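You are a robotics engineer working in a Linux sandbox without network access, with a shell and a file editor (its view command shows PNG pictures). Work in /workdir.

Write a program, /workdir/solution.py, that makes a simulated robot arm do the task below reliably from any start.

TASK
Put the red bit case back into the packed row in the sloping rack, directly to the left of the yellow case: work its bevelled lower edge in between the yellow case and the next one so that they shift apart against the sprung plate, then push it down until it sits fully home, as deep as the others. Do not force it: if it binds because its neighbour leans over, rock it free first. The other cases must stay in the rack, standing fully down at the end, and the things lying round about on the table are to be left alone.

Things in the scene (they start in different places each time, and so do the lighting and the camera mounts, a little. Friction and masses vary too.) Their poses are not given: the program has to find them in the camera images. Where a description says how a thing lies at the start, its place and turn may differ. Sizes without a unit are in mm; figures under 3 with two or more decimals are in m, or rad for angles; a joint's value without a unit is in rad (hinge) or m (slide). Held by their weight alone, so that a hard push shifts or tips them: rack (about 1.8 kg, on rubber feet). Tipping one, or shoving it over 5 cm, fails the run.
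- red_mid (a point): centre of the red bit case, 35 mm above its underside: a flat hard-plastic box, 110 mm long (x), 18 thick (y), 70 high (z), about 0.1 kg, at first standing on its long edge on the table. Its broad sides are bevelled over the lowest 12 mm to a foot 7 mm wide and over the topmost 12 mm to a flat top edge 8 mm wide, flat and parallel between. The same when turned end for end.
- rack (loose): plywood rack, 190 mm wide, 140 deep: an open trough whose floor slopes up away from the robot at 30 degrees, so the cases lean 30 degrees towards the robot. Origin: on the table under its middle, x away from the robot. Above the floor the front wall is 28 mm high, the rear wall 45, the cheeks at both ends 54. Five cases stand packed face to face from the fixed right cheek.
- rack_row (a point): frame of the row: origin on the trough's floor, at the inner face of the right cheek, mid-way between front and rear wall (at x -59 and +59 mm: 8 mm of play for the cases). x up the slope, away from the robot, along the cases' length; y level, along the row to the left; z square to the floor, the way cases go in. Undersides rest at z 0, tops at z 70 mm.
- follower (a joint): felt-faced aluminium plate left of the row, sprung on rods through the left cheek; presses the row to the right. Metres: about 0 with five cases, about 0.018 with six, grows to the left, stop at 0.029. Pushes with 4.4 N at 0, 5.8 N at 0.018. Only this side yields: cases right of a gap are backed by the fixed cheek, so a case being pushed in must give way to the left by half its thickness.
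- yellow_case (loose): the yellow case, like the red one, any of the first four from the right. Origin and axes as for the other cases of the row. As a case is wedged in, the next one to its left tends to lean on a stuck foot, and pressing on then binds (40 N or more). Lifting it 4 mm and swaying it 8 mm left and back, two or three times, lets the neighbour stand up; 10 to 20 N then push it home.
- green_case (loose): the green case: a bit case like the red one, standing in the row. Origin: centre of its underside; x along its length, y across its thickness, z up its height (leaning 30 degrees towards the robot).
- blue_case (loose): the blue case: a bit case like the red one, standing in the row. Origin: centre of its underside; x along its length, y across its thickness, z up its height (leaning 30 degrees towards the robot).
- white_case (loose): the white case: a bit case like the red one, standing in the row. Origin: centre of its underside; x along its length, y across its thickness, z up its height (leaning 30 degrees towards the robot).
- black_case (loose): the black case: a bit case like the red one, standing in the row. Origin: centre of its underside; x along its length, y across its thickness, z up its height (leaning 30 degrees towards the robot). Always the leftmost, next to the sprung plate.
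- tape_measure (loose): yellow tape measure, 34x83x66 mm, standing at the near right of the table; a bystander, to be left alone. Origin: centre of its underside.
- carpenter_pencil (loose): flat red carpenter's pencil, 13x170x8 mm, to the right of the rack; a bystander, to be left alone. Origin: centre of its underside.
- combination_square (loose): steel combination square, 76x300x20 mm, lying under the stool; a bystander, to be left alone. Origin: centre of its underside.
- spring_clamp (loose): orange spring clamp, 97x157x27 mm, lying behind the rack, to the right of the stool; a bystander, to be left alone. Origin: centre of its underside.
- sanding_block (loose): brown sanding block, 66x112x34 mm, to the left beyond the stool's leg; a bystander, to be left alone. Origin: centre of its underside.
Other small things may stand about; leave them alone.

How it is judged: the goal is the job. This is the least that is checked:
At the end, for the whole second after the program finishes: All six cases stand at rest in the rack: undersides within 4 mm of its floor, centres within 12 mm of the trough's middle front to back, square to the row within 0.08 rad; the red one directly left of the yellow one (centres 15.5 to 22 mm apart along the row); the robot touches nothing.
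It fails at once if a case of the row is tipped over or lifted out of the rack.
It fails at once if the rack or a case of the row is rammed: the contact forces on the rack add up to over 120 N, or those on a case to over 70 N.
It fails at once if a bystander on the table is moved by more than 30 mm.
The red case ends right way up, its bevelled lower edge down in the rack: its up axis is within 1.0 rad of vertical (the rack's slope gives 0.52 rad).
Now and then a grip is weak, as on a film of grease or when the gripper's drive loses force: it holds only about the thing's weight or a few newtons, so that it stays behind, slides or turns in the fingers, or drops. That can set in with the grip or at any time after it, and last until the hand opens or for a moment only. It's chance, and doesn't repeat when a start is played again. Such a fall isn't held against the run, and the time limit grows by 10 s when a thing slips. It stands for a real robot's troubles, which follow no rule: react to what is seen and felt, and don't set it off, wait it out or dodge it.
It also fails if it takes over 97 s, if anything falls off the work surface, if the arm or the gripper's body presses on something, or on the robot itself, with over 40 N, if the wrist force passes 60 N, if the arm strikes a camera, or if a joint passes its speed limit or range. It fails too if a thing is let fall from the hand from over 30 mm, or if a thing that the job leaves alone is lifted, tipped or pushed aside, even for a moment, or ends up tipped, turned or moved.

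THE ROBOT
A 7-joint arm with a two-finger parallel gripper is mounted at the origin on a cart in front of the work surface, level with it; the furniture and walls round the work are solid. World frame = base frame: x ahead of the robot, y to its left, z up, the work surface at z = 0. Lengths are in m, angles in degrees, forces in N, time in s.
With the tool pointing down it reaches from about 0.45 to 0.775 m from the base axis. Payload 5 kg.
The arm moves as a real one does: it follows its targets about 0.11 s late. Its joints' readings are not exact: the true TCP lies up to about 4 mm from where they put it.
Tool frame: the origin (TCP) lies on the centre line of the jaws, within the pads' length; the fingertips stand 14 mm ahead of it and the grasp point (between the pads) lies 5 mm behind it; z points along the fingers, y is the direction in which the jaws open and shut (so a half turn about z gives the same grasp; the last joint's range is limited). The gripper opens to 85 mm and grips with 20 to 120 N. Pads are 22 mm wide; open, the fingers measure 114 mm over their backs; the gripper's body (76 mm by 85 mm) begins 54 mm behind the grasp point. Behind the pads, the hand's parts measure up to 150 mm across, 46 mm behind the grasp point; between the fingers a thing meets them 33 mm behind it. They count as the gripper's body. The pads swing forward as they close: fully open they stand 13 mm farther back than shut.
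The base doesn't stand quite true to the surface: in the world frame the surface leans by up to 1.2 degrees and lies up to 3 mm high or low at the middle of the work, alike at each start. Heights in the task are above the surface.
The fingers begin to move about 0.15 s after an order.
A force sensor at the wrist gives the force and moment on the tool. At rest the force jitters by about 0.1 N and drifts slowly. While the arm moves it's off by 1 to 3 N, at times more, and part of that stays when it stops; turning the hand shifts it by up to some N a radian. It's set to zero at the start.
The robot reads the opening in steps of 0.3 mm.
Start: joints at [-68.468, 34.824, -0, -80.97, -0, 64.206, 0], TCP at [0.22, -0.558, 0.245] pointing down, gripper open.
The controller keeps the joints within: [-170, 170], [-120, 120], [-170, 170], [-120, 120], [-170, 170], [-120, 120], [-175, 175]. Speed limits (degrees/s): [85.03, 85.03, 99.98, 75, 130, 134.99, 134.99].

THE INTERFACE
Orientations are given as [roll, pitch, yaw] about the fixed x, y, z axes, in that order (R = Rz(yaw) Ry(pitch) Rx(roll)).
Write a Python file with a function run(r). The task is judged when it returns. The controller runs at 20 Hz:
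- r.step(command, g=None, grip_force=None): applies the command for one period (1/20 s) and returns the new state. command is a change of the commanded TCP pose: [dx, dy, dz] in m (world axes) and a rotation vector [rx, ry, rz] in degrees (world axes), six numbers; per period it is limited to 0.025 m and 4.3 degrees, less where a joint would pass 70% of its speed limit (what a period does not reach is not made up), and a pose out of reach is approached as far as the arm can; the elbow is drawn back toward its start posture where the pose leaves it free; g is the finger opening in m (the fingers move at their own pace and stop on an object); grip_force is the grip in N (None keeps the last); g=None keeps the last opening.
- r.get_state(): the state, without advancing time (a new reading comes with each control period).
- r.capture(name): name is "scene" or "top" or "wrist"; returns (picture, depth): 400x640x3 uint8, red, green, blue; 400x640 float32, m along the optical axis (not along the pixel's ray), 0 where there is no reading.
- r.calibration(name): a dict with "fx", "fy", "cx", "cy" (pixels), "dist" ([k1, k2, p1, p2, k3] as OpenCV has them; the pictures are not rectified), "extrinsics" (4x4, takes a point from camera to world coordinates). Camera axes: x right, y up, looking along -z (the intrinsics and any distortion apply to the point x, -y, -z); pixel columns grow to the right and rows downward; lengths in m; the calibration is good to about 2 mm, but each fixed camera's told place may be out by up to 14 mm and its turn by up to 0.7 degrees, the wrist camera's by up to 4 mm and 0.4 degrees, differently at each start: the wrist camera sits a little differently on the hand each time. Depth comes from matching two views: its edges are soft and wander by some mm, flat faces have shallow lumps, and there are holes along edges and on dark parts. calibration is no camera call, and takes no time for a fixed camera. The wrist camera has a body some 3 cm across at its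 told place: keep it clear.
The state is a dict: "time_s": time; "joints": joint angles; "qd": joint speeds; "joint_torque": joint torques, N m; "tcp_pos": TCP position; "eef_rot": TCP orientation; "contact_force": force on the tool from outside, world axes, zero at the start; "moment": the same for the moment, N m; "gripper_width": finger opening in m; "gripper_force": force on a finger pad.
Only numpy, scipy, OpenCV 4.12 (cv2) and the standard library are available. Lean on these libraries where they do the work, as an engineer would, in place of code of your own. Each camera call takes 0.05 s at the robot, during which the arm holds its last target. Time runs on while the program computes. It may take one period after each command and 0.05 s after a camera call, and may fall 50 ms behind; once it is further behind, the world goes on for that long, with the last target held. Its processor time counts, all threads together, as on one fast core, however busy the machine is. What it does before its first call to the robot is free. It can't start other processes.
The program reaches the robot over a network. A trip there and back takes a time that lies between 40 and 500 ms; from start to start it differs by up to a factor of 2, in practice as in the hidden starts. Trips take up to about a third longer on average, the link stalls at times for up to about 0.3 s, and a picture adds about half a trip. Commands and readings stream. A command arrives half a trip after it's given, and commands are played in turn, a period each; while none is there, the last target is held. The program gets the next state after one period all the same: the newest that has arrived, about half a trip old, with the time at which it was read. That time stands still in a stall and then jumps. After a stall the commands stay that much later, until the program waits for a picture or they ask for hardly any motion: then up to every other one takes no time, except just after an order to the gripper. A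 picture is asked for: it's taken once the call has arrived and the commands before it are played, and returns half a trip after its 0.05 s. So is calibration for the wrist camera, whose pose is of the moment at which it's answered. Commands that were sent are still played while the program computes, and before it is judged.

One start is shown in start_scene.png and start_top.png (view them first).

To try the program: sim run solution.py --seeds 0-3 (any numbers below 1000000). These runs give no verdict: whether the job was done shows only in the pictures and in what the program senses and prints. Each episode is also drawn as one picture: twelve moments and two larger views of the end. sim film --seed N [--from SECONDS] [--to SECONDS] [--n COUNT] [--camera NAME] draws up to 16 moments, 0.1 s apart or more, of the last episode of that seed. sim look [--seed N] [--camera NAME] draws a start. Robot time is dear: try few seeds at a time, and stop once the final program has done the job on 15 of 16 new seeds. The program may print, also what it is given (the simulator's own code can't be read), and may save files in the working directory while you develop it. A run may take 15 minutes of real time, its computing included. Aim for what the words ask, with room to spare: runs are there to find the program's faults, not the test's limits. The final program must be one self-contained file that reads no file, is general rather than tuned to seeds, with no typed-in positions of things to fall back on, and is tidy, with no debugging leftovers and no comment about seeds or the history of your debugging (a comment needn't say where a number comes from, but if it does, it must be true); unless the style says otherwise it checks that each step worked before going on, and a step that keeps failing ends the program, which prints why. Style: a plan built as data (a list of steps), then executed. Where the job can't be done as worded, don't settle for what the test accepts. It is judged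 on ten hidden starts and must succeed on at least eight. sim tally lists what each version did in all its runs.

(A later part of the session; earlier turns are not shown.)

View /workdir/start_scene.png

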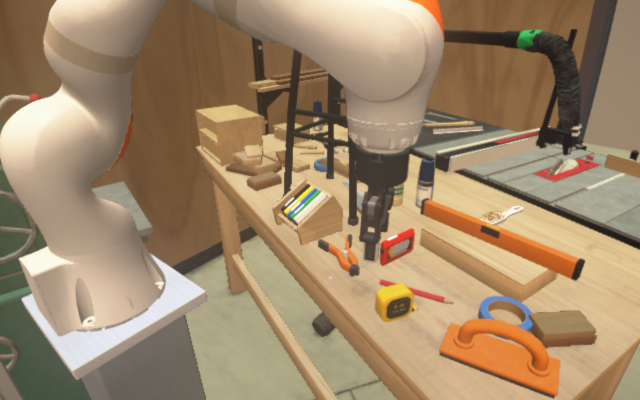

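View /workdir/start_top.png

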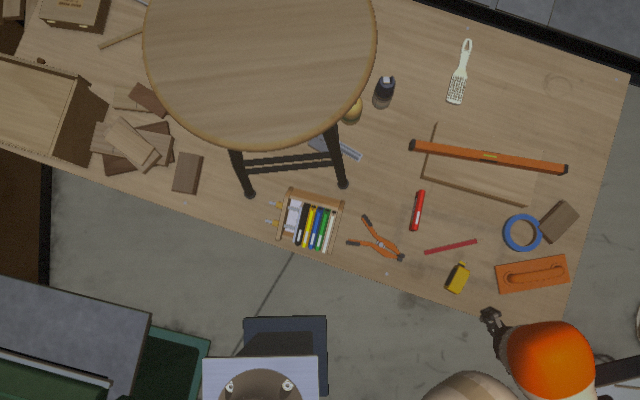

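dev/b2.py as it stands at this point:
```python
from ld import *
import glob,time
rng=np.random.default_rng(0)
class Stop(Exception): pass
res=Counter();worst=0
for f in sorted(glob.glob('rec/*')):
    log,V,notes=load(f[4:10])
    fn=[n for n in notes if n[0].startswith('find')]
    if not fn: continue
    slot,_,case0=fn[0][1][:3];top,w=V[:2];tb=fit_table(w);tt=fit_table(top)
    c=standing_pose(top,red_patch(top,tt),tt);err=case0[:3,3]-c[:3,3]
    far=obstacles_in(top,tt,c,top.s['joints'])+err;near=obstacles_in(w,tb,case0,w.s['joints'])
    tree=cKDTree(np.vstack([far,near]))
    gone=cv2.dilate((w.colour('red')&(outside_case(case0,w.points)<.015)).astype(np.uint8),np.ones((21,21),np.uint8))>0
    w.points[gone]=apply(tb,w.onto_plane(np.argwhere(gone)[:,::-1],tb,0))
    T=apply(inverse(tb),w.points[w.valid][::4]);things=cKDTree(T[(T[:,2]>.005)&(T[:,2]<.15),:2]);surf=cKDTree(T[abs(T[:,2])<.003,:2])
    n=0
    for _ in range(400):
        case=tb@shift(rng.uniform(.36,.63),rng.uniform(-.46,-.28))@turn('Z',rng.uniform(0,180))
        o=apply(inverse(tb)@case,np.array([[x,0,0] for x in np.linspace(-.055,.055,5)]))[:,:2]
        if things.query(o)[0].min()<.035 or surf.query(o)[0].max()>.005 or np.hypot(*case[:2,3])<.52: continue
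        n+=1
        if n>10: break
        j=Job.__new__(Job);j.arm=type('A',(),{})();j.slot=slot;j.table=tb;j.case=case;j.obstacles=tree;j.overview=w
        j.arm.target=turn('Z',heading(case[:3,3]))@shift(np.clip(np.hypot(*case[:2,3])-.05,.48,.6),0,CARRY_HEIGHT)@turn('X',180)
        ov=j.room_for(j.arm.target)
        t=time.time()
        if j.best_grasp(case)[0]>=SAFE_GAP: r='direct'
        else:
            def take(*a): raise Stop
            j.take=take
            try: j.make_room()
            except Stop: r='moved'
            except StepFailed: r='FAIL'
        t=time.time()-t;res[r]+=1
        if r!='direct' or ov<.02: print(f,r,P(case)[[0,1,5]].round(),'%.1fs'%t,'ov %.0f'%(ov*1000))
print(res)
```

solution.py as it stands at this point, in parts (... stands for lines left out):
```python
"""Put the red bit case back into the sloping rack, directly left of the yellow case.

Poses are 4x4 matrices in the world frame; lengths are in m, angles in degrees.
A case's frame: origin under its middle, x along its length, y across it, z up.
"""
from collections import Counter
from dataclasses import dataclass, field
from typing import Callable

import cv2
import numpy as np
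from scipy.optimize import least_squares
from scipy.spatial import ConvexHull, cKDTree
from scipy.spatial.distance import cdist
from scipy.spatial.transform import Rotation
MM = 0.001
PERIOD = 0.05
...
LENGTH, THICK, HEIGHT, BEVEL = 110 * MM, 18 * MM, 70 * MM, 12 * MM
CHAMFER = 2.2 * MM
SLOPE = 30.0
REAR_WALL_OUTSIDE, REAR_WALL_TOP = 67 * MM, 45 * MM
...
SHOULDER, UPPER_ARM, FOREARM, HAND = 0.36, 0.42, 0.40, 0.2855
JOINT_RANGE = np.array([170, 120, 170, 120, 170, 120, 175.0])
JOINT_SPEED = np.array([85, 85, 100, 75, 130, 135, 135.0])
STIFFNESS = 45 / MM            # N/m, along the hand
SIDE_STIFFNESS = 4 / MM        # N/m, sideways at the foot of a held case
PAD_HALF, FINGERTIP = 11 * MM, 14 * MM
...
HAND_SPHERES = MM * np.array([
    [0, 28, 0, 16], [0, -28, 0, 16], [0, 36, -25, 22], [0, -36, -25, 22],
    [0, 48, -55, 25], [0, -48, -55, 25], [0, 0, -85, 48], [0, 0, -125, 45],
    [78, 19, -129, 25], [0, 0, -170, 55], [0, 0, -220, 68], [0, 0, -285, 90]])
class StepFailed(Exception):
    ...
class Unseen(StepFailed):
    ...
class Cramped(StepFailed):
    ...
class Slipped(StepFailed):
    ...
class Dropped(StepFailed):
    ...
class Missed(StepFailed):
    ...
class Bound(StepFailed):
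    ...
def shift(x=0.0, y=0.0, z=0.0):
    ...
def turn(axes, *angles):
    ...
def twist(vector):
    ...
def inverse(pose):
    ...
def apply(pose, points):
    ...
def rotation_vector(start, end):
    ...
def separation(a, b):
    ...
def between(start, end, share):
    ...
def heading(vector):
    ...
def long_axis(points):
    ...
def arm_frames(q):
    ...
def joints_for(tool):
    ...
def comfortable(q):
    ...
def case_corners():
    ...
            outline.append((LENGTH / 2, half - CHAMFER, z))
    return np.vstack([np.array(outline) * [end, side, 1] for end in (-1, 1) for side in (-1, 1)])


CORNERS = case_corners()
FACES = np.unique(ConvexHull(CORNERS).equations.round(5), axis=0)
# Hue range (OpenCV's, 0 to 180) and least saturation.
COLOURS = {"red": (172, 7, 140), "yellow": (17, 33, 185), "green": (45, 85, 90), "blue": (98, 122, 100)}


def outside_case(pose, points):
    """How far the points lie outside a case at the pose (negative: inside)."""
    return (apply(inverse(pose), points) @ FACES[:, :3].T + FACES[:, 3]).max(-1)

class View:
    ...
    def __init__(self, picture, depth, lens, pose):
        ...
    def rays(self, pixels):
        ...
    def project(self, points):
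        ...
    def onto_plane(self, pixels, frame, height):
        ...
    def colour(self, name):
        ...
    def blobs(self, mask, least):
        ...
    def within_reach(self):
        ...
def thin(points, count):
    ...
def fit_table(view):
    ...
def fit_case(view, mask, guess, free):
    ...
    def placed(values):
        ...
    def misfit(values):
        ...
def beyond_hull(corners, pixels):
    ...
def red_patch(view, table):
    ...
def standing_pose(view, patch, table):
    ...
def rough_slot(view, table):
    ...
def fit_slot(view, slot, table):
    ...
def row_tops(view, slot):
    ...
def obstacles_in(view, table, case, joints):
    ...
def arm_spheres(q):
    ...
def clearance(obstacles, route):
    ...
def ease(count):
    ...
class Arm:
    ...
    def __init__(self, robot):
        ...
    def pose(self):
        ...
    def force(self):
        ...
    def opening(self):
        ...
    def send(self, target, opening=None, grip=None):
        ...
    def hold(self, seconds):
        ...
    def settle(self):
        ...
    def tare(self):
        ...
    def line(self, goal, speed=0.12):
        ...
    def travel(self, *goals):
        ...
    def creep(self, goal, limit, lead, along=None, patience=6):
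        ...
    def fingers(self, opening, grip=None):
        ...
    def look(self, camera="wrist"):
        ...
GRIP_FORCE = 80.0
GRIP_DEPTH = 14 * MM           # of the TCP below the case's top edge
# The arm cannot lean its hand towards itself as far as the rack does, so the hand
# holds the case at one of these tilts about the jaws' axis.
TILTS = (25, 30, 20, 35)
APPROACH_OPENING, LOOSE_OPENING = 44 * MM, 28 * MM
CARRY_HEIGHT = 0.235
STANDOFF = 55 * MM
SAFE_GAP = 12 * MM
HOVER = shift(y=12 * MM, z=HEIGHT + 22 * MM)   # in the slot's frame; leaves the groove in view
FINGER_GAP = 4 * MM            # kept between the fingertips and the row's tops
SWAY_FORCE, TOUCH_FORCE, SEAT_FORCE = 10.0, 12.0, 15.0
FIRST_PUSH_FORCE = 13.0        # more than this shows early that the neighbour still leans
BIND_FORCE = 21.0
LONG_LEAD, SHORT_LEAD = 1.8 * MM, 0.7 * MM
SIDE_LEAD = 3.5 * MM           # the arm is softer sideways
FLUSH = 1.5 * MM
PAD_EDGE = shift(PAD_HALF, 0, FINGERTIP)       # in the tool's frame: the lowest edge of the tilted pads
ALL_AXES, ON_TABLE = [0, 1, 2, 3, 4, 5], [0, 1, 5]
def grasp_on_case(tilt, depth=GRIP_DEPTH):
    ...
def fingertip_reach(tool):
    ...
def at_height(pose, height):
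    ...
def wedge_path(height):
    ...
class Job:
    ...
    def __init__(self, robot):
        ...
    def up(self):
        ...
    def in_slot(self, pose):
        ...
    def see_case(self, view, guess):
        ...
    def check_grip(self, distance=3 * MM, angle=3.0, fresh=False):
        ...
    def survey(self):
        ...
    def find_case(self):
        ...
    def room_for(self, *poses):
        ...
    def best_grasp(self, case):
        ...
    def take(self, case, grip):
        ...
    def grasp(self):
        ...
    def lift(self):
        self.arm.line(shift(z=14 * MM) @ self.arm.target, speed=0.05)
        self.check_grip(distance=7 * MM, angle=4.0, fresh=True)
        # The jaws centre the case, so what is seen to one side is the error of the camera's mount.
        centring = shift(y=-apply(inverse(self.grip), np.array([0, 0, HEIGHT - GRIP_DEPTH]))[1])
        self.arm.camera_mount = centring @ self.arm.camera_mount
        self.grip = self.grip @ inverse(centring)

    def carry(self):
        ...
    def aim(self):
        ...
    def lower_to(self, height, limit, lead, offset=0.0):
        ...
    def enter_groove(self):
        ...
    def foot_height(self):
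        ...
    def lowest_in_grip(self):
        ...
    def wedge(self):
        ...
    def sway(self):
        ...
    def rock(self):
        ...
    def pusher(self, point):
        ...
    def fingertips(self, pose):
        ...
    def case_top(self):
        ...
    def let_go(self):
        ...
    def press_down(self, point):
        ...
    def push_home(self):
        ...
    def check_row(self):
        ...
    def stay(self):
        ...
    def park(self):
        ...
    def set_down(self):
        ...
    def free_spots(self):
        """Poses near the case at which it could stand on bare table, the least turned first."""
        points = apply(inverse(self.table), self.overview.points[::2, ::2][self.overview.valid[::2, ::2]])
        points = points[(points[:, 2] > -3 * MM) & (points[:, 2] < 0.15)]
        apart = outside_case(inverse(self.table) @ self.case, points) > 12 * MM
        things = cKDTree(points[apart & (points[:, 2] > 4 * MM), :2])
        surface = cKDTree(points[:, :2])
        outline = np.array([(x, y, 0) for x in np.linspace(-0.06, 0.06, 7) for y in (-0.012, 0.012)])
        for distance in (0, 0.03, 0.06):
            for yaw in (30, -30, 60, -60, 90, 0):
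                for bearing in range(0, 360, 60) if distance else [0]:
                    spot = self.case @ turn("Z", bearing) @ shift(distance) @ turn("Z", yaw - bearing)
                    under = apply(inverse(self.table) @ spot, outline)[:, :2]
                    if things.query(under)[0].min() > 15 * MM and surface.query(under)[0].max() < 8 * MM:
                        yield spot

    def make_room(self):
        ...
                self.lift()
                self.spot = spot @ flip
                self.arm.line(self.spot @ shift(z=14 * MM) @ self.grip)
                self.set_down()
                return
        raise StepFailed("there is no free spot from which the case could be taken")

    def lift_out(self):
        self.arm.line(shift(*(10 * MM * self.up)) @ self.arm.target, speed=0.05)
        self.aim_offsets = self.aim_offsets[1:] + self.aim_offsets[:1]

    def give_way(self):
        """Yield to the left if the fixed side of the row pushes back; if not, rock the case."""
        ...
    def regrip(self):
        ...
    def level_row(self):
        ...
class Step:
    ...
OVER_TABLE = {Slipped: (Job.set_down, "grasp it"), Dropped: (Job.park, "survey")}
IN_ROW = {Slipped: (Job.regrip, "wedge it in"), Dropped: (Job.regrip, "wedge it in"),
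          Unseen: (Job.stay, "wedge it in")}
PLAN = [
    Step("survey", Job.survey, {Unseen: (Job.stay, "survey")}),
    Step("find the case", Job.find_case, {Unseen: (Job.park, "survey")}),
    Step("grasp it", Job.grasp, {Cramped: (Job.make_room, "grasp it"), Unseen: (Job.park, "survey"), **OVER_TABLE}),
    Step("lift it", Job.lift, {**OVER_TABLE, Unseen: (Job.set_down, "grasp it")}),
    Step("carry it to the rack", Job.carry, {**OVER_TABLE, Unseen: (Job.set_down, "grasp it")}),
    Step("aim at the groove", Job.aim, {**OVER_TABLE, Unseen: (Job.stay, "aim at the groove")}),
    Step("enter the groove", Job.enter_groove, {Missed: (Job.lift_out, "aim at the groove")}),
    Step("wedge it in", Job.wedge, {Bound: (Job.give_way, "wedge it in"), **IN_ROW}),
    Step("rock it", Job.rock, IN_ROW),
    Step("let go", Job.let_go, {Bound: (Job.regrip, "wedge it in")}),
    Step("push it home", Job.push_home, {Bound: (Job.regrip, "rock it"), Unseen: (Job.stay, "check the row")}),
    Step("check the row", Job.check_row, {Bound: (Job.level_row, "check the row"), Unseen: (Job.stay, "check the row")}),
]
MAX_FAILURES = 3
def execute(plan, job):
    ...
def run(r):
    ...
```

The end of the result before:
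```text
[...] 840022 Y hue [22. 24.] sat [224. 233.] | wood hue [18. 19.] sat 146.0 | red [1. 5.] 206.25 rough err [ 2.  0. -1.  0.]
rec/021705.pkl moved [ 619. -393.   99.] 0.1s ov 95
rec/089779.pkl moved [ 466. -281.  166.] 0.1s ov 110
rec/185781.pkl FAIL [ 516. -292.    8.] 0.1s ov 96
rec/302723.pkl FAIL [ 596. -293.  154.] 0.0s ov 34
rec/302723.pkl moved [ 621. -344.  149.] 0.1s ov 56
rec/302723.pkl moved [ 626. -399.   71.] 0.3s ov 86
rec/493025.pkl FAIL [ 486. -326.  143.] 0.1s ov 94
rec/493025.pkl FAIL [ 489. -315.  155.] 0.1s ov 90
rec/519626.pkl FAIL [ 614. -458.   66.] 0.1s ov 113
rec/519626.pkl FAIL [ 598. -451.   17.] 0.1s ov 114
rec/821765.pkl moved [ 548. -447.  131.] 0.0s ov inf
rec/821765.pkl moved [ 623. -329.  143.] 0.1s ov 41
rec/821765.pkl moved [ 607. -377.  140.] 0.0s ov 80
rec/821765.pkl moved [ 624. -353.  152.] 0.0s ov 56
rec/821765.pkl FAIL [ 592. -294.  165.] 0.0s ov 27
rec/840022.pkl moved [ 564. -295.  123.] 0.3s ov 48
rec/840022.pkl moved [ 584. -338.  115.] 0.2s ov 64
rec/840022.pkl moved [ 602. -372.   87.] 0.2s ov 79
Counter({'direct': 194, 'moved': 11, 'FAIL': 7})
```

```bash
cd /workdir/dev; python3 - <<'E'
s=open('b2.py').read()
s=s.replace("except StepFailed: r='FAIL'","""except StepFailed:
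                r='FAIL';sp=list(j.free_spots())
                print('   spots',len(sp),'best',max([j.best_grasp(x)[0] for x in sp] or [0]).__round__(3),'holds',[round(1000*j.room_for(j.arm.target,at_height(case@fl@grasp_on_case(t),CARRY_HEIGHT),case@fl@grasp_on_case(t))) for t in (0,12,-12) for fl in (np.eye(4),turn('Z',180))],'thing',things.query(o)[0].min().round(3))""")
open('b2.py','w').write(s)
E
OMP_NUM_THREADS=1 python3 b2.py | grep -A1 spots
```

```text
   spots 26 best 0.071 holds [-7, -7, -11, -1, -1, -11] thing 0.044
rec/185781.pkl FAIL [ 516. -292.    8.] 0.8s ov 96
   spots 22 best 0.028 holds [-1000, -21, -1000, -20, -1000, -15] thing 0.036
rec/302723.pkl FAIL [ 596. -293.  154.] 0.6s ov 34
--
   spots 27 best 0.064 holds [-1000, -11, -1000, -5, -1000, -14] thing 0.045
rec/493025.pkl FAIL [ 486. -326.  143.] 0.5s ov 94
   spots 21 best 0.065 holds [-1000, -23, -1000, -22, -1000, -23] thing 0.045
rec/493025.pkl FAIL [ 489. -315.  155.] 0.5s ov 90
   spots 8 best 0.024 holds [-6, -6, -6, -6, -6, -6] thing 0.053
rec/519626.pkl FAIL [ 614. -458.   66.] 0.3s ov 113
   spots 9 best 0.025 holds [4, 4, 4, 4, 4, 4] thing 0.047
rec/519626.pkl FAIL [ 598. -451.   17.] 0.3s ov 114
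--
   spots 18 best 0.026 holds [-1000, -15, -1000, -20, -1000, -7] thing 0.035
rec/821765.pkl FAIL [ 592. -294.  165.] 0.4s ov 27
```

```bash
cd /workdir; python3 - <<'E'
s=open('solution.py').read()
def rep(a,b):
    global s
    assert s.count(a)==1,(a,s.count(a)); s=s.replace(a,b)
def span(a,b,new):
    global s
    i=s.index(a); j=s.index(b,i); s=s[:i]+new+s[j:]
rep('"yellow": (17, 33, 185)','"yellow": (17, 36, 178)')
span('''        for distance in (0, 0.03, 0.06):''','    def lift_out','''        for distance, yaw in product((0, 0.03, 0.06), (30, -30, 60, -60, 90, 0)):
            for bearing in range(0, 360, 60) if distance else [0]:
                spot = self.case @ turn("Z", bearing) @ shift(distance) @ turn("Z", yaw - bearing)
                swept = [apply(inverse(self.table) @ between(self.case, spot, share), outline)[:, :2]
                         for share in (1 / 3, 2 / 3, 1)]
                if things.query(np.vstack(swept))[0].min() > 12 * MM and surface.query(swept[-1])[0].max() < 8 * MM:
                    yield spot

    def make_room(self):
        """Take the case in any way that fits, and stand it where a grasp that suits the rack has room."""
        holds = []
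        for along, tilt, yaw in product((0, 30 * MM, -30 * MM), (0, 15, -15, 30, -30), (0, 180)):
            flip, grip = turn("Z", yaw), shift(along) @ grasp_on_case(tilt)
            tool = self.case @ flip @ grip
            if self.room_for(self.arm.target, at_height(tool, CARRY_HEIGHT), tool) > SAFE_GAP / 2:
                holds.append((flip, grip))
        for spot in self.free_spots() if holds else []:
            if self.best_grasp(spot)[0] < 1.5 * SAFE_GAP:
                continue
            for flip, grip in holds:
                start, end = self.case @ flip @ grip, spot @ flip @ grip
                if self.room_for(start, between(start, end, 0.5), end, at_height(end, CARRY_HEIGHT)) > SAFE_GAP / 2:
                    self.take(self.case @ flip, grip)
                    self.lift()
                    self.spot = spot @ flip
                    self.arm.line(self.spot @ shift(z=LIFT) @ self.grip)
                    self.set_down()
                    return
        raise StepFailed("the case cannot be moved to a spot with more room")

''')
rep("self.arm.line(shift(z=14 * MM) @ self.arm.target, speed=0.05)","self.arm.line(shift(z=LIFT) @ self.arm.target, speed=0.05)")
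rep("STANDOFF = 55 * MM","STANDOFF, LIFT = 55 * MM, 14 * MM")
rep("from typing","from itertools import product\nfrom typing")
rep("np.array([0, 0, HEIGHT - GRIP_DEPTH]))[1])","self.grip[:3, 3] * [1, 0, 1])[1])")
open('solution.py','w').write(s)
E
cd dev; OMP_NUM_THREADS=1 python3 b2.py | grep -v spots; cat ../solution.py
```

```text
rec/021705.pkl moved [ 619. -393.   99.] 0.2s ov 95
rec/089779.pkl moved [ 466. -281.  166.] 0.1s ov 110
rec/185781.pkl moved [ 516. -292.    8.] 0.3s ov 96
rec/302723.pkl moved [ 596. -293.  154.] 0.2s ov 34
rec/302723.pkl moved [ 621. -344.  149.] 0.1s ov 56
rec/302723.pkl moved [ 626. -399.   71.] 0.4s ov 86
rec/493025.pkl moved [ 486. -326.  143.] 0.3s ov 94
rec/493025.pkl FAIL [ 489. -315.  155.] 0.5s ov 90
rec/519626.pkl moved [ 614. -458.   66.] 0.4s ov 113
rec/519626.pkl moved [ 598. -451.   17.] 0.3s ov 114
rec/821765.pkl moved [ 548. -447.  131.] 0.1s ov inf
rec/821765.pkl moved [ 623. -329.  143.] 0.1s ov 41
rec/821765.pkl moved [ 607. -377.  140.] 0.1s ov 80
rec/821765.pkl moved [ 624. -353.  152.] 0.1s ov 56
rec/821765.pkl FAIL [ 592. -294.  165.] 0.4s ov 27
rec/840022.pkl moved [ 564. -295.  123.] 0.5s ov 48
rec/840022.pkl moved [ 584. -338.  115.] 0.2s ov 64
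rec/840022.pkl moved [ 602. -372.   87.] 0.2s ov 79
Counter({'direct': 194, 'moved': 16, 'FAIL': 2})
"""Put the red bit case back into the sloping rack, directly left of the yellow case.

Poses are 4x4 matrices in the world frame; lengths are in m, angles in degrees.
A case's frame: origin under its middle, x along its length, y across it, z up.
"""
from collections import Counter
from dataclasses import dataclass, field
from itertools import product
from typing import Callable

import cv2
import numpy as np
from scipy.optimize import least_squares
from scipy.spatial import ConvexHull, cKDTree
from scipy.spatial.distance import cdist
from scipy.spatial.transform import Rotation

MM = 0.001
PERIOD = 0.05

# The cases and the rack.
LENGTH, THICK, HEIGHT, BEVEL = 110 * MM, 18 * MM, 70 * MM, 12 * MM
CHAMFER = 2.2 * MM
SLOPE = 30.0
REAR_WALL_OUTSIDE, REAR_WALL_TOP = 67 * MM, 45 * MM

# The arm.
SHOULDER, UPPER_ARM, FOREARM, HAND = 0.36, 0.42, 0.40, 0.2855
JOINT_RANGE = np.array([170, 120, 170, 120, 170, 120, 175.0])
JOINT_SPEED = np.array([85, 85, 100, 75, 130, 135, 135.0])
STIFFNESS = 45 / MM            # N/m, along the hand
SIDE_STIFFNESS = 4 / MM        # N/m, sideways at the foot of a held case
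PAD_HALF, FINGERTIP = 11 * MM, 14 * MM
# Spheres (x, y, z, radius) in the tool frame round the half-open hand, camera and wrist.
HAND_SPHERES = MM * np.array([
    [0, 28, 0, 16], [0, -28, 0, 16], [0, 36, -25, 22], [0, -36, -25, 22],
    [0, 48, -55, 25], [0, -48, -55, 25], [0, 0, -85, 48], [0, 0, -125, 45],
    [78, 19, -129, 25], [0, 0, -170, 55], [0, 0, -220, 68], [0, 0, -285, 90]])


class StepFailed(Exception):
    """A step did not do what it should; the message says why."""


class Unseen(StepFailed):
    """The pictures do not show what the step needs."""


class Cramped(StepFailed):
    """No grasp that suits the rack can be reached where the case is."""


class Slipped(StepFailed):
    """The case has moved in the fingers."""


class Dropped(StepFailed):
    """The fingers are empty."""


class Missed(StepFailed):
    """The case's foot has landed beside the groove."""


class Bound(StepFailed):
    """The case would go on only by force."""


# ---------------------------------------------------------------- geometry

def shift(x=0.0, y=0.0, z=0.0):
    pose = np.eye(4)
    pose[:3, 3] = x, y, z
    return pose


def turn(axes, *angles):
    """Successive turns about the moving axes, named in capitals."""
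    pose = np.eye(4)
    pose[:3, :3] = Rotation.from_euler(axes, np.squeeze(angles), degrees=True).as_matrix()
    return pose


def twist(vector):
    """The pose given by a shift and a rotation vector in radians."""
    pose = shift(*vector[:3])
    pose[:3, :3] = cv2.Rodrigues(np.asarray(vector[3:], float))[0]
    return pose


def inverse(pose):
    return np.linalg.inv(pose)


def apply(pose, points):
    return points @ pose[:3, :3].T + pose[:3, 3]


def rotation_vector(start, end):
    return Rotation.from_matrix(end[:3, :3] @ start[:3, :3].T).as_rotvec(degrees=True)


def separation(a, b):
    """Distance and angle between two poses."""
    return np.linalg.norm(a[:3, 3] - b[:3, 3]), np.linalg.norm(rotation_vector(a, b))


def between(start, end, share):
    pose = shift(*(start[:3, 3] + share * (end[:3, 3] - start[:3, 3])))
    part = Rotation.from_rotvec(share * rotation_vector(start, end), degrees=True)
    pose[:3, :3] = part.as_matrix() @ start[:3, :3]
    return pose


def heading(vector):
    return np.degrees(np.arctan2(vector[1], vector[0]))


def long_axis(points):
    return np.linalg.svd(points - points.mean(0), full_matrices=False)[2][0]


def arm_frames(q):
    """Shoulder, elbow and tool poses for the joint angles."""
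    shoulder = shift(z=SHOULDER) @ turn("ZYZ", *q[:3])
    elbow = shoulder @ shift(z=UPPER_ARM) @ turn("Y", -q[3])
    wrist = elbow @ shift(z=FOREARM) @ turn("ZYZ", q[4], q[5], q[6] + 180)
    return shoulder, elbow, wrist @ shift(z=HAND)


def joints_for(tool):
    """Joint angles with the elbow upright; None if the pose is out of reach."""
    wrist = (tool @ shift(z=-HAND))[:3, 3]
    out, up = np.hypot(*wrist[:2]), wrist[2] - SHOULDER
    cosine = (out**2 + up**2 - UPPER_ARM**2 - FOREARM**2) / (2 * UPPER_ARM * FOREARM)
    if abs(cosine) > 1:
        return None
    bend = np.arccos(cosine)
    lean = np.arctan2(out, up) - np.arctan2(FOREARM * np.sin(bend), UPPER_ARM + FOREARM * cosine)
    swing, lean, bend = heading(wrist), np.degrees(lean), np.degrees(bend)
    rest = turn("ZY", swing, lean + bend).T @ tool @ turn("Z", 180)
    return np.r_[swing, lean, 0, -bend, Rotation.from_matrix(rest[:3, :3]).as_euler("ZYZ", degrees=True)]


def comfortable(q):
    """Whether the joints keep off their stops and off the elbow's and wrist's singularities."""
    margin = np.array([10, 10, 10, 2.5, 10, 5, 14])
    return q is not None and (abs(q) < JOINT_RANGE - margin).all() and q[3] < -25 and q[5] > 15


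# ---------------------------------------------------------------- vision

def case_corners():
    """The corners of a case: bevelled above and below, the edges round its ends chamfered."""
    outline = []
    for z in (0, CHAMFER, BEVEL, HEIGHT - BEVEL, HEIGHT - CHAMFER, HEIGHT):
        half = np.interp(z, [0, BEVEL, HEIGHT - BEVEL, HEIGHT], [3.5 * MM, THICK / 2, THICK / 2, 4 * MM])
        outline.append((LENGTH / 2 - CHAMFER, half, z))
        if 0 < z < HEIGHT:
            outline.append((LENGTH / 2, half - CHAMFER, z))
    return np.vstack([np.array(outline) * [end, side, 1] for end in (-1, 1) for side in (-1, 1)])


CORNERS = case_corners()
FACES = np.unique(ConvexHull(CORNERS).equations.round(5), axis=0)
# Hue range (OpenCV's, 0 to 180) and least saturation.
COLOURS = {"red": (172, 7, 140), "yellow": (17, 36, 178), "green": (45, 85, 90), "blue": (98, 122, 100)}


def outside_case(pose, points):
    """How far the points lie outside a case at the pose (negative: inside)."""
    return (apply(inverse(pose), points) @ FACES[:, :3].T + FACES[:, 3]).max(-1)


class View:
    """A rectified colour and depth picture with its points in the world."""

    def __init__(self, picture, depth, lens, pose):
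        self.matrix = np.array([[lens["fx"], 0, lens["cx"]], [0, lens["fy"], lens["cy"]], [0, 0, 1]])
        maps = cv2.initUndistortRectifyMap(self.matrix, np.asarray(lens["dist"]), None, self.matrix,
                                           depth.shape[::-1], cv2.CV_32FC1)
        self.rgb = cv2.remap(picture, *maps, cv2.INTER_LINEAR)
        self.hsv = cv2.cvtColor(self.rgb, cv2.COLOR_RGB2HSV)
        self.depth = cv2.remap(depth, *maps, cv2.INTER_NEAREST)
        self.valid = self.depth > 0
        self.pose = pose @ turn("X", 180)
        pixels = np.dstack(np.meshgrid(np.arange(depth.shape[1]), np.arange(depth.shape[0])))
        self.points = self.pose[:3, 3] + self.rays(pixels) * self.depth[..., None]

    def rays(self, pixels):
        flat = (pixels - self.matrix[:2, 2]) / self.matrix.diagonal()[:2]
        return flat @ self.pose[:3, :2].T + self.pose[:3, 2]

    def project(self, points):
        seen = apply(inverse(self.pose), points) @ self.matrix.T
        return seen[:, :2] / seen[:, 2:]

    def onto_plane(self, pixels, frame, height):
        """Where the pixels' rays meet the frame's plane z = height, in that frame."""
        eye = apply(inverse(frame), self.pose[:3, 3])
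        rays = self.rays(pixels) @ frame[:3, :3]
        return eye + rays * ((height - eye[2]) / rays[:, 2:])

    def colour(self, name):
        low, high, saturation = COLOURS[name]
        hue = self.hsv[..., 0].astype(int)
        return ((hue - low) % 180 <= (high - low) % 180) & (self.hsv[..., 1] > saturation) & (self.hsv[..., 2] > 35)

    def blobs(self, mask, least):
        """The mask's patches with enough depth readings, the largest first."""
        joined = cv2.dilate(mask.astype(np.uint8), np.ones((3, 3), np.uint8))
        _, labels, stats, _ = cv2.connectedComponentsWithStats(joined)
        order = 1 + np.argsort(-stats[1:, cv2.CC_STAT_AREA])[:12]
        patches = [(labels == k) & mask for k in order]
        return [patch for patch in patches if (patch & self.valid).sum() >= least]

    def within_reach(self):
        distance = np.hypot(self.points[..., 0], self.points[..., 1])
        return self.valid & (distance > 0.35) & (distance < 0.85) & (abs(self.points[..., 2]) < 0.2)


def thin(points, count):
    return points[::max(1, len(points) // count)]


def fit_table(view):
    """A frame whose plane z = 0 is the work surface."""
    points = thin(view.points[view.within_reach() & (abs(view.points[..., 2]) < 0.03)], 3000)
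    if len(points) < 300:
        raise Unseen("the work surface is not in view")
    terms = np.c_[points[:, :2], np.ones(len(points))]
    along, across, level = least_squares(lambda c: terms @ c - points[:, 2], [0, 0, np.median(points[:, 2])],
                                         loss="cauchy", f_scale=1.5 * MM).x
    return twist([0, 0, level, across, -along, 0])


def fit_case(view, mask, guess, free):
    """Fit the case's shape to a patch's depth and outline; `free` indexes the twist that may vary.

    Returns the pose and the share of the measurements that it explains."""
    body = cv2.erode(mask.astype(np.uint8), np.ones((5, 5), np.uint8)).astype(bool) & view.valid
    if body.sum() < 30:
        raise Unseen("too little of the red case is in view")
    points = thin(view.points[body], 400)
    rim = np.vstack(cv2.findContours(mask.astype(np.uint8), cv2.RETR_EXTERNAL, cv2.CHAIN_APPROX_NONE)[0])[:, 0]
    rim = rim[(beyond_hull(rim, rim) > -1) & (rim > 2).all(1) & (rim < np.array(mask.shape[::-1]) - 3).all(1)]
    rim = thin(rim, 200)
    pixel = np.median(view.depth[body]) / view.matrix[0, 0]
    middle = shift(z=HEIGHT / 2)

    def placed(values):
        vector = np.zeros(6)
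        vector[free] = values
        return guess @ middle @ twist(vector) @ inverse(middle)

    def misfit(values):
        pose = placed(values)
        outline = (beyond_hull(view.project(apply(pose, CORNERS)), rim) + 0.5) * pixel
        return np.r_[outside_case(pose, points), 2 * outline, values * 0.01] / MM

    values = np.zeros(len(free))
    scale = np.array([1, 1, 1, 20, 20, 20])[free] * MM
    for loss in ("soft_l1", "cauchy"):
        values = least_squares(misfit, values, loss=loss, x_scale=scale, max_nfev=25, ftol=1e-4).x
    return placed(values), np.mean(abs(misfit(values)) < 2.5)


def beyond_hull(corners, pixels):
    """How far the pixels lie outside the convex hull of the corners."""
    edges = ConvexHull(corners).equations
    return (pixels @ edges[:, :2].T + edges[:, 2]).max(1)


def red_patch(view, table):
    """The red case's pixels: the red patch that is thicker than the pencil and no longer than a case."""
    for patch in view.blobs(view.colour("red") & (view.within_reach() | ~view.valid), 40):
        points = apply(inverse(table), view.points[patch & view.valid])
        span = np.ptp(np.percentile(points[:, :2] @ long_axis(points[:, :2]), [1, 99]))
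        if np.percentile(points[:, 2], 80) > 13 * MM and 0.5 * LENGTH < span < 1.25 * LENGTH:
            return patch
    raise Unseen("the red case is not in view")


def standing_pose(view, patch, table):
    """Rough pose of a case that stands on the table."""
    points = apply(inverse(table), view.points[patch & view.valid])
    points = points[points[:, 2] > np.percentile(points[:, 2], 90) - 20 * MM]
    yaw = turn("Z", heading(long_axis(points[:, :2])))
    middle = np.percentile(apply(yaw.T, points), [2, 98], axis=0).mean(0)
    return table @ yaw @ shift(*middle[:2])


def rough_slot(view, table):
    """Rough pose of the red case once home: x up the slope, left of the yellow case."""
    raised = view.within_reach() & (apply(inverse(table), view.points)[..., 2] > 0.055)
    green = view.blobs(view.colour("green") & raised, 40)
    if not green:
        raise Unseen("the row of cases is not in view")
    green = view.points[green[0]]
    near = np.linalg.norm(view.points - green.mean(0), axis=-1) < 0.09
    yellow = view.blobs(view.colour("yellow") & raised & near, 30)
    if not yellow:
        raise Unseen("the yellow case is not in view")
    yellow = view.points[yellow[0]]
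    axis = long_axis(np.vstack([yellow - yellow.mean(0), green - green.mean(0)])[:, :2])
    frame = table @ turn("ZY", heading(axis * np.sign(axis @ yellow.mean(0)[:2])), -SLOPE)
    local = apply(inverse(frame), yellow)
    return frame @ shift(np.percentile(local[:, 0], [2, 98]).mean(), np.median(local[:, 1]) + THICK,
                         np.percentile(local[:, 2], 80) - HEIGHT)


def fit_slot(view, slot, table):
    """Refine the slot's pose from a close view of the yellow case and the rear wall."""
    for _ in range(3):
        local = apply(inverse(slot), view.points)
        near = (abs(local - [0, -THICK, HEIGHT]) < [0.09, 0.05, 0.04]).all(-1) | ~view.valid
        patches = view.blobs(view.colour("yellow") & near, 400)
        if not patches:
            raise Unseen("the yellow case is not in view")
        yellow = local[patches[0] & view.valid]
        ends = np.percentile(yellow[:, 0], [2, 98])
        top = np.percentile(yellow[abs(yellow[:, 0] - ends.mean()) < 0.04, 2], 85)
        # The yellow case's left outline is the bottom of the groove between it and its neighbour.
        rows = np.flatnonzero(patches[0].any(1))
        edge = view.onto_plane(np.c_[patches[0][rows].argmax(1) - 0.5, rows], slot, top - BEVEL)
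        edge = edge[(edge[:, 0] > ends[0] + 8 * MM) & (edge[:, 0] < ends[1] - 10 * MM)]
        if len(edge) < 30:
            raise Unseen("the groove beside the yellow case is not in view")
        dx, dy, x, y = cv2.fitLine((edge[:, :2] / MM).astype(np.float32), cv2.DIST_HUBER, 0.3, 0.01, 0.001).ravel()
        groove = apply(inverse(table) @ slot, np.array([[0, 0, 0], [1, dy / dx, 0]]))
        middle = ends[1] - LENGTH / 2
        origin = apply(inverse(table) @ slot, np.array([middle, y * MM + (middle - x * MM) * dy / dx, top - HEIGHT]))
        slot = table @ shift(*origin) @ turn("ZY", heading(groove[1] - groove[0]), -SLOPE) @ shift(y=THICK / 2)
< truncated lines 353-686 >
..., speed=0.2)
            self.arm.travel(at_height(tool, CARRY_HEIGHT), shift(z=STANDOFF) @ tool)
        else:
            self.arm.travel(shift(z=STANDOFF) @ tool)
        self.case = self.see_case(self.arm.look(), case)
        if separation(self.case, case)[1] > 10:
            raise Unseen("the case does not stand as it did")
        self.spot = case @ shift(*(inverse(case) @ self.case @ shift(z=HEIGHT))[:2, 3])
        self.arm.line(self.spot @ grip, speed=0.08)
        self.arm.settle()
        self.arm.fingers(0, GRIP_FORCE)
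        self.grip = grip
        if abs(self.arm.opening - THICK) > 4 * MM:
            raise Dropped("the fingers have not shut on the case")

    def grasp(self):
        room, case, tilt = self.best_grasp(self.case)
        if room < SAFE_GAP:
            raise Cramped("there is no room for a tilted hand round the case")
        self.tilt = tilt
        self.take(case, grasp_on_case(tilt))

    def lift(self):
        self.arm.line(shift(z=LIFT) @ self.arm.target, speed=0.05)
        self.check_grip(distance=7 * MM, angle=4.0, fresh=True)
        # The jaws centre the case, so what is seen to one side is the error of the camera's mount.
        centring = shift(y=-apply(inverse(self.grip), self.grip[:3, 3] * [1, 0, 1])[1])
        self.arm.camera_mount = centring @ self.arm.camera_mount
        self.grip = self.grip @ inverse(centring)

    def carry(self):
        hover = self.slot @ HOVER @ grasp_on_case(self.tilt)
        self.arm.line(at_height(self.arm.target, CARRY_HEIGHT), speed=0.2)
        self.arm.travel(at_height(hover, CARRY_HEIGHT))
        self.check_grip()

    # -- putting in

    def aim(self):
        """Measure the groove and the held case in one picture, so that the camera's errors cancel."""
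        for _ in range(3):
            self.arm.line(self.slot @ HOVER @ self.grip)
            self.arm.settle()
            guess, self.slot = self.slot, fit_slot(self.check_grip(fresh=True), self.slot, self.table)
            distance, angle = separation(guess, self.slot)
            if distance < 3 * MM and angle < 1:
                return
        raise Unseen("the measurements of the groove do not agree")

    def lower_to(self, height, limit, lead, offset=0.0):
        return self.arm.creep(self.slot @ shift(y=offset) @ wedge_path(height) @ self.grip, limit, lead, -self.up)

    def enter_groove(self):
        offset = self.aim_offsets[0]
        self.arm.line(self.slot @ shift(y=offset) @ wedge_path(HEIGHT + 2 * MM) @ self.grip)
        self.arm.settle()
        self.arm.tare()
        if not (self.lower_to(69 * MM, TOUCH_FORCE, SHORT_LEAD, offset)
                and self.lower_to(66.5 * MM, BIND_FORCE, SHORT_LEAD, offset)):
            raise Missed("the case's foot does not go into the groove")
        self.slot = self.slot @ shift(y=offset)

    def foot_height(self):
        return self.in_slot(self.arm.target @ inverse(self.grip))[2, 3]

    def lowest_in_grip(self):
        """The foot's height at which the fingertips come near the row's tops."""
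        gap = (FINGER_GAP / 3 if self.tips_felt else FINGER_GAP) - self.tip_error
        return HEIGHT + gap + fingertip_reach(self.grip) - self.grip[2, 3]

    def wedge(self):
        """Work the case in as far as the fingers can go with it, or until it binds."""
        for height in (57 * MM, 46 * MM, 0):
            height = max(height, self.lowest_in_grip())
            if height < self.foot_height():
                free = self.lower_to(height, BIND_FORCE, LONG_LEAD)
                self.check_grip()
                if not free and self.foot_height() > HEIGHT - 2 * BEVEL:
                    raise Bound("the case binds between the bevels")
                if not free:
                    return

    def sway(self):
        """Lift the case a little and sway it to the left and back, so that its neighbour stands up."""
        low = self.arm.target
        high = shift(*(4 * MM * self.up)) @ low
        self.arm.line(high, speed=0.02)
        for _ in range(2):
            self.arm.creep(shift(*(8 * MM * self.slot[:3, 1])) @ high, SWAY_FORCE, SIDE_LEAD, patience=0)
            self.arm.hold(0.1)
            self.arm.line(high, speed=0.025)
        self.arm.creep(low, BIND_FORCE, LONG_LEAD)

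    def rock(self):
        self.sway()
        self.check_grip()

    def pusher(self, point):
        """The tool's pose with the shut pads' lowest edge at a point of the slot's frame."""
        return self.slot @ shift(*point) @ shift(z=-self.tip_error) @ turn("YX", self.tilt, 180) @ inverse(PAD_EDGE)

    def fingertips(self, pose):
        return self.in_slot(pose @ PAD_EDGE)[:3, 3] + [0, 0, self.tip_error]

    def case_top(self):
        return apply(self.in_slot(self.case), np.array([0, 0, HEIGHT]))

    def let_go(self):
        self.arm.fingers(LOOSE_OPENING)
        self.arm.line(self.pusher(self.case_top() + [0, 0, 10 * MM]))
        self.arm.fingers(0)
        self.case = self.see_case(self.arm.look(), self.case)
        _, y, top = self.case_top()
        if abs(y) > 7 * MM or top > 2 * HEIGHT - BEVEL:
            raise Bound("the case has not stayed wedged in the row")

    def press_down(self, point):
        """Press on a point of a case's top edge until the case meets the floor or binds, and rise again."""
        arm, (x, y, top) = self.arm, point
        near_home = top < HEIGHT + 8 * MM
        arm.line(self.pusher([x, y, top + (2 * MM if self.tips_felt else FINGER_GAP + MM)]))
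        arm.settle()
        arm.tare()
        if arm.creep(self.pusher([x, y, top - 10 * MM]), 2.0, SHORT_LEAD if near_home else LONG_LEAD, patience=0):
            raise Unseen("the fingertips do not feel the case")
        if not self.tips_felt:
            self.tip_error += top - self.fingertips(arm.pose)[2]
            self.tips_felt = True
        if near_home or arm.creep(self.pusher([x, y, HEIGHT + 2 * MM]), self.push_limit, LONG_LEAD, -self.up):
            arm.creep(self.pusher([x, y, HEIGHT - 3 * MM]), SEAT_FORCE, SHORT_LEAD, -self.up, patience=2)
        reached = self.fingertips(arm.target)[2]
        arm.line(self.pusher([x, y, reached + 10 * MM]), speed=0.08)
        arm.line(self.pusher([0, 0, max(reached + 10 * MM, HEIGHT + 35 * MM)]))
        arm.settle()
        return reached

    def push_home(self):
        reached = self.press_down(self.case_top())
        self.case = self.see_case(self.arm.look(), self.slot @ shift(z=reached - HEIGHT))
        height = self.in_slot(self.case)[2, 3]
        if height > 2 * FLUSH:
            self.push_limit = BIND_FORCE
            raise Bound(f"the case binds {height / MM:.0f} mm short of home")

    def check_row(self):
        self.arm.hold(0.2)
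        view = self.arm.look()
        self.tops = row_tops(view, self.slot)
        if len(self.tops) != 6:
            raise Unseen(f"the row shows {len(self.tops)} cases")
        if self.tops[:, 2].max() > HEIGHT + FLUSH:
            raise Bound("a case stands proud of the row")
        if abs(np.diff(self.tops[:, 1]) - THICK).max() > 3 * MM:
            raise StepFailed("the cases do not stand square and packed")
        yellow_side = inverse(fit_slot(view, self.slot, self.table))
        if abs(apply(yellow_side @ self.see_case(view, self.slot), np.array([0, 0, HEIGHT]))[1]) > 3 * MM:
            raise StepFailed("the red case is not next to the yellow one")

    # -- remedies

    def stay(self):
        self.arm.hold(0.2)

    def park(self):
        """Clear the top camera's view."""
        self.arm.send(self.arm.target, APPROACH_OPENING)
        self.arm.line(at_height(self.arm.target, CARRY_HEIGHT))
        self.arm.travel(self.parked)

    def set_down(self):
        """Stand the case on its spot, open the hand and rise."""
        arm = self.arm
        for height in (25 * MM, 6 * MM):
            goal = self.spot @ shift(z=height) @ self.grip
            if np.linalg.norm(goal[:2, 3] - arm.target[:2, 3]) > 30 * MM:
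                arm.line(at_height(arm.target, CARRY_HEIGHT), speed=0.2)
                arm.travel(at_height(goal, CARRY_HEIGHT))
            if goal[2, 3] < arm.target[2, 3]:
                arm.line(goal)
                self.check_grip(distance=np.inf, angle=np.inf)
        arm.tare()
        arm.creep(self.spot @ shift(z=-4 * MM) @ self.grip, 3.0, LONG_LEAD, -self.spot[:3, 2])
        arm.fingers(APPROACH_OPENING)
        arm.line(shift(z=STANDOFF) @ arm.target)
        self.case = self.spot

    def free_spots(self):
        """Poses near the case at which it could stand on bare table, the least turned first."""
        points = apply(inverse(self.table), self.overview.points[::2, ::2][self.overview.valid[::2, ::2]])
        points = points[(points[:, 2] > -3 * MM) & (points[:, 2] < 0.15)]
        apart = outside_case(inverse(self.table) @ self.case, points) > 12 * MM
        things = cKDTree(points[apart & (points[:, 2] > 4 * MM), :2])
        surface = cKDTree(points[:, :2])
        outline = np.array([(x, y, 0) for x in np.linspace(-0.06, 0.06, 7) for y in (-0.012, 0.012)])
        for distance, yaw in product((0, 0.03, 0.06), (30, -30, 60, -60, 90, 0)):
            for bearing in range(0, 360, 60) if distance else [0]:
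                spot = self.case @ turn("Z", bearing) @ shift(distance) @ turn("Z", yaw - bearing)
                swept = [apply(inverse(self.table) @ between(self.case, spot, share), outline)[:, :2]
                         for share in (1 / 3, 2 / 3, 1)]
                if things.query(np.vstack(swept))[0].min() > 12 * MM and surface.query(swept[-1])[0].max() < 8 * MM:
                    yield spot

    def make_room(self):
        """Take the case in any way that fits, and stand it where a grasp that suits the rack has room."""
        holds = []
        for along, tilt, yaw in product((0, 30 * MM, -30 * MM), (0, 15, -15, 30, -30), (0, 180)):
            flip, grip = turn("Z", yaw), shift(along) @ grasp_on_case(tilt)
            tool = self.case @ flip @ grip
            if self.room_for(self.arm.target, at_height(tool, CARRY_HEIGHT), tool) > SAFE_GAP / 2:
                holds.append((flip, grip))
        for spot in self.free_spots() if holds else []:
            if self.best_grasp(spot)[0] < 1.5 * SAFE_GAP:
                continue
            for flip, grip in holds:
                start, end = self.case @ flip @ grip, spot @ flip @ grip
                if self.room_for(start, between(start, end, 0.5), end, at_height(end, CARRY_HEIGHT)) > SAFE_GAP / 2:
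                    self.take(self.case @ flip, grip)
                    self.lift()
                    self.spot = spot @ flip
                    self.arm.line(self.spot @ shift(z=LIFT) @ self.grip)
                    self.set_down()
                    return
        raise StepFailed("the case cannot be moved to a spot with more room")

    def lift_out(self):
        self.arm.line(shift(*(10 * MM * self.up)) @ self.arm.target, speed=0.05)
        self.aim_offsets = self.aim_offsets[1:] + self.aim_offsets[:1]

    def give_way(self):
        """Yield to the left if the fixed side of the row pushes back; if not, rock the case."""
        push = max(0.0, self.arm.force @ self.slot[:3, 1])
        self.slot = self.slot @ shift(y=min(push / SIDE_STIFFNESS, 2.5 * MM))
        self.lower_to(self.foot_height() + MM, np.inf, SIDE_LEAD)
        if push < 3:
            self.sway()

    def regrip(self):
        """Take a fresh hold of the case where it sticks in the row."""
        arm = self.arm
        arm.fingers(LOOSE_OPENING)
        self.case = self.see_case(arm.look(), self.case)
        top = self.case_top()
        self.grip = grasp_on_case(self.tilt)
        depth = GRIP_DEPTH - max(0.0, self.lowest_in_grip() - (top[2] - HEIGHT))
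        self.grip = grasp_on_case(self.tilt, depth)
        if depth + fingertip_reach(self.grip) < 6 * MM:
            raise StepFailed("too little of the case stands out to take hold of")
        arm.line(self.slot @ shift(*top) @ shift(z=-HEIGHT) @ self.grip, speed=0.05)
        arm.settle()
        arm.tare()
        arm.fingers(0, GRIP_FORCE)
        # On the bevels alone the pads cannot set the case upright, so its lean is not worth following.
        self.check_grip(distance=np.inf, angle=np.inf, fresh=depth > GRIP_DEPTH - 3 * MM)
        arm.creep(self.slot @ wedge_path(self.foot_height()) @ self.grip, SWAY_FORCE, SIDE_LEAD)

    def level_row(self):
        self.press_down(self.tops[self.tops[:, 2].argmax()])


@dataclass(frozen=True)
class Step:
    name: str
    action: Callable
    # For each kind of failure: the action that mends it, and the step at which the plan goes on.
    remedies: dict = field(default_factory=dict)


OVER_TABLE = {Slipped: (Job.set_down, "grasp it"), Dropped: (Job.park, "survey")}
IN_ROW = {Slipped: (Job.regrip, "wedge it in"), Dropped: (Job.regrip, "wedge it in"),
          Unseen: (Job.stay, "wedge it in")}
PLAN = [
    Step("survey", Job.survey, {Unseen: (Job.stay, "survey")}),
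    Step("find the case", Job.find_case, {Unseen: (Job.park, "survey")}),
    Step("grasp it", Job.grasp, {Cramped: (Job.make_room, "grasp it"), Unseen: (Job.park, "survey"), **OVER_TABLE}),
    Step("lift it", Job.lift, {**OVER_TABLE, Unseen: (Job.set_down, "grasp it")}),
    Step("carry it to the rack", Job.carry, {**OVER_TABLE, Unseen: (Job.set_down, "grasp it")}),
    Step("aim at the groove", Job.aim, {**OVER_TABLE, Unseen: (Job.stay, "aim at the groove")}),
    Step("enter the groove", Job.enter_groove, {Missed: (Job.lift_out, "aim at the groove")}),
    Step("wedge it in", Job.wedge, {Bound: (Job.give_way, "wedge it in"), **IN_ROW}),
    Step("rock it", Job.rock, IN_ROW),
    Step("let go", Job.let_go, {Bound: (Job.regrip, "wedge it in")}),
    Step("push it home", Job.push_home, {Bound: (Job.regrip, "rock it"), Unseen: (Job.stay, "check the row")}),
    Step("check the row", Job.check_row, {Bound: (Job.level_row, "check the row"), Unseen: (Job.stay, "check the row")}),
]
MAX_FAILURES = 3


def execute(plan, job):
    """Run the steps in turn. A failure is mended if it has a remedy and does not keep coming."""
    names = [step.name for step in plan]
    failures = Counter()
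    index, remedy = 0, None
    step = plan[0]
    while index < len(plan):
        try:
            if remedy:
                remedy(job)
            step, remedy = plan[index], None
            step.action(job)
            index += 1
        except StepFailed as failure:
            failures[step.name] += 1
            print(f"{job.arm.state['time_s']:.1f} s, {step.name}: {failure}")
            if type(failure) not in step.remedies or failures[step.name] > MAX_FAILURES:
                print(f"Giving up at '{step.name}'.")
                return
            remedy, resume = step.remedies[type(failure)]
            index = names.index(resume)
    print("The red case is home, left of the yellow one.")


def run(r):
    execute(PLAN, Job(r))
```

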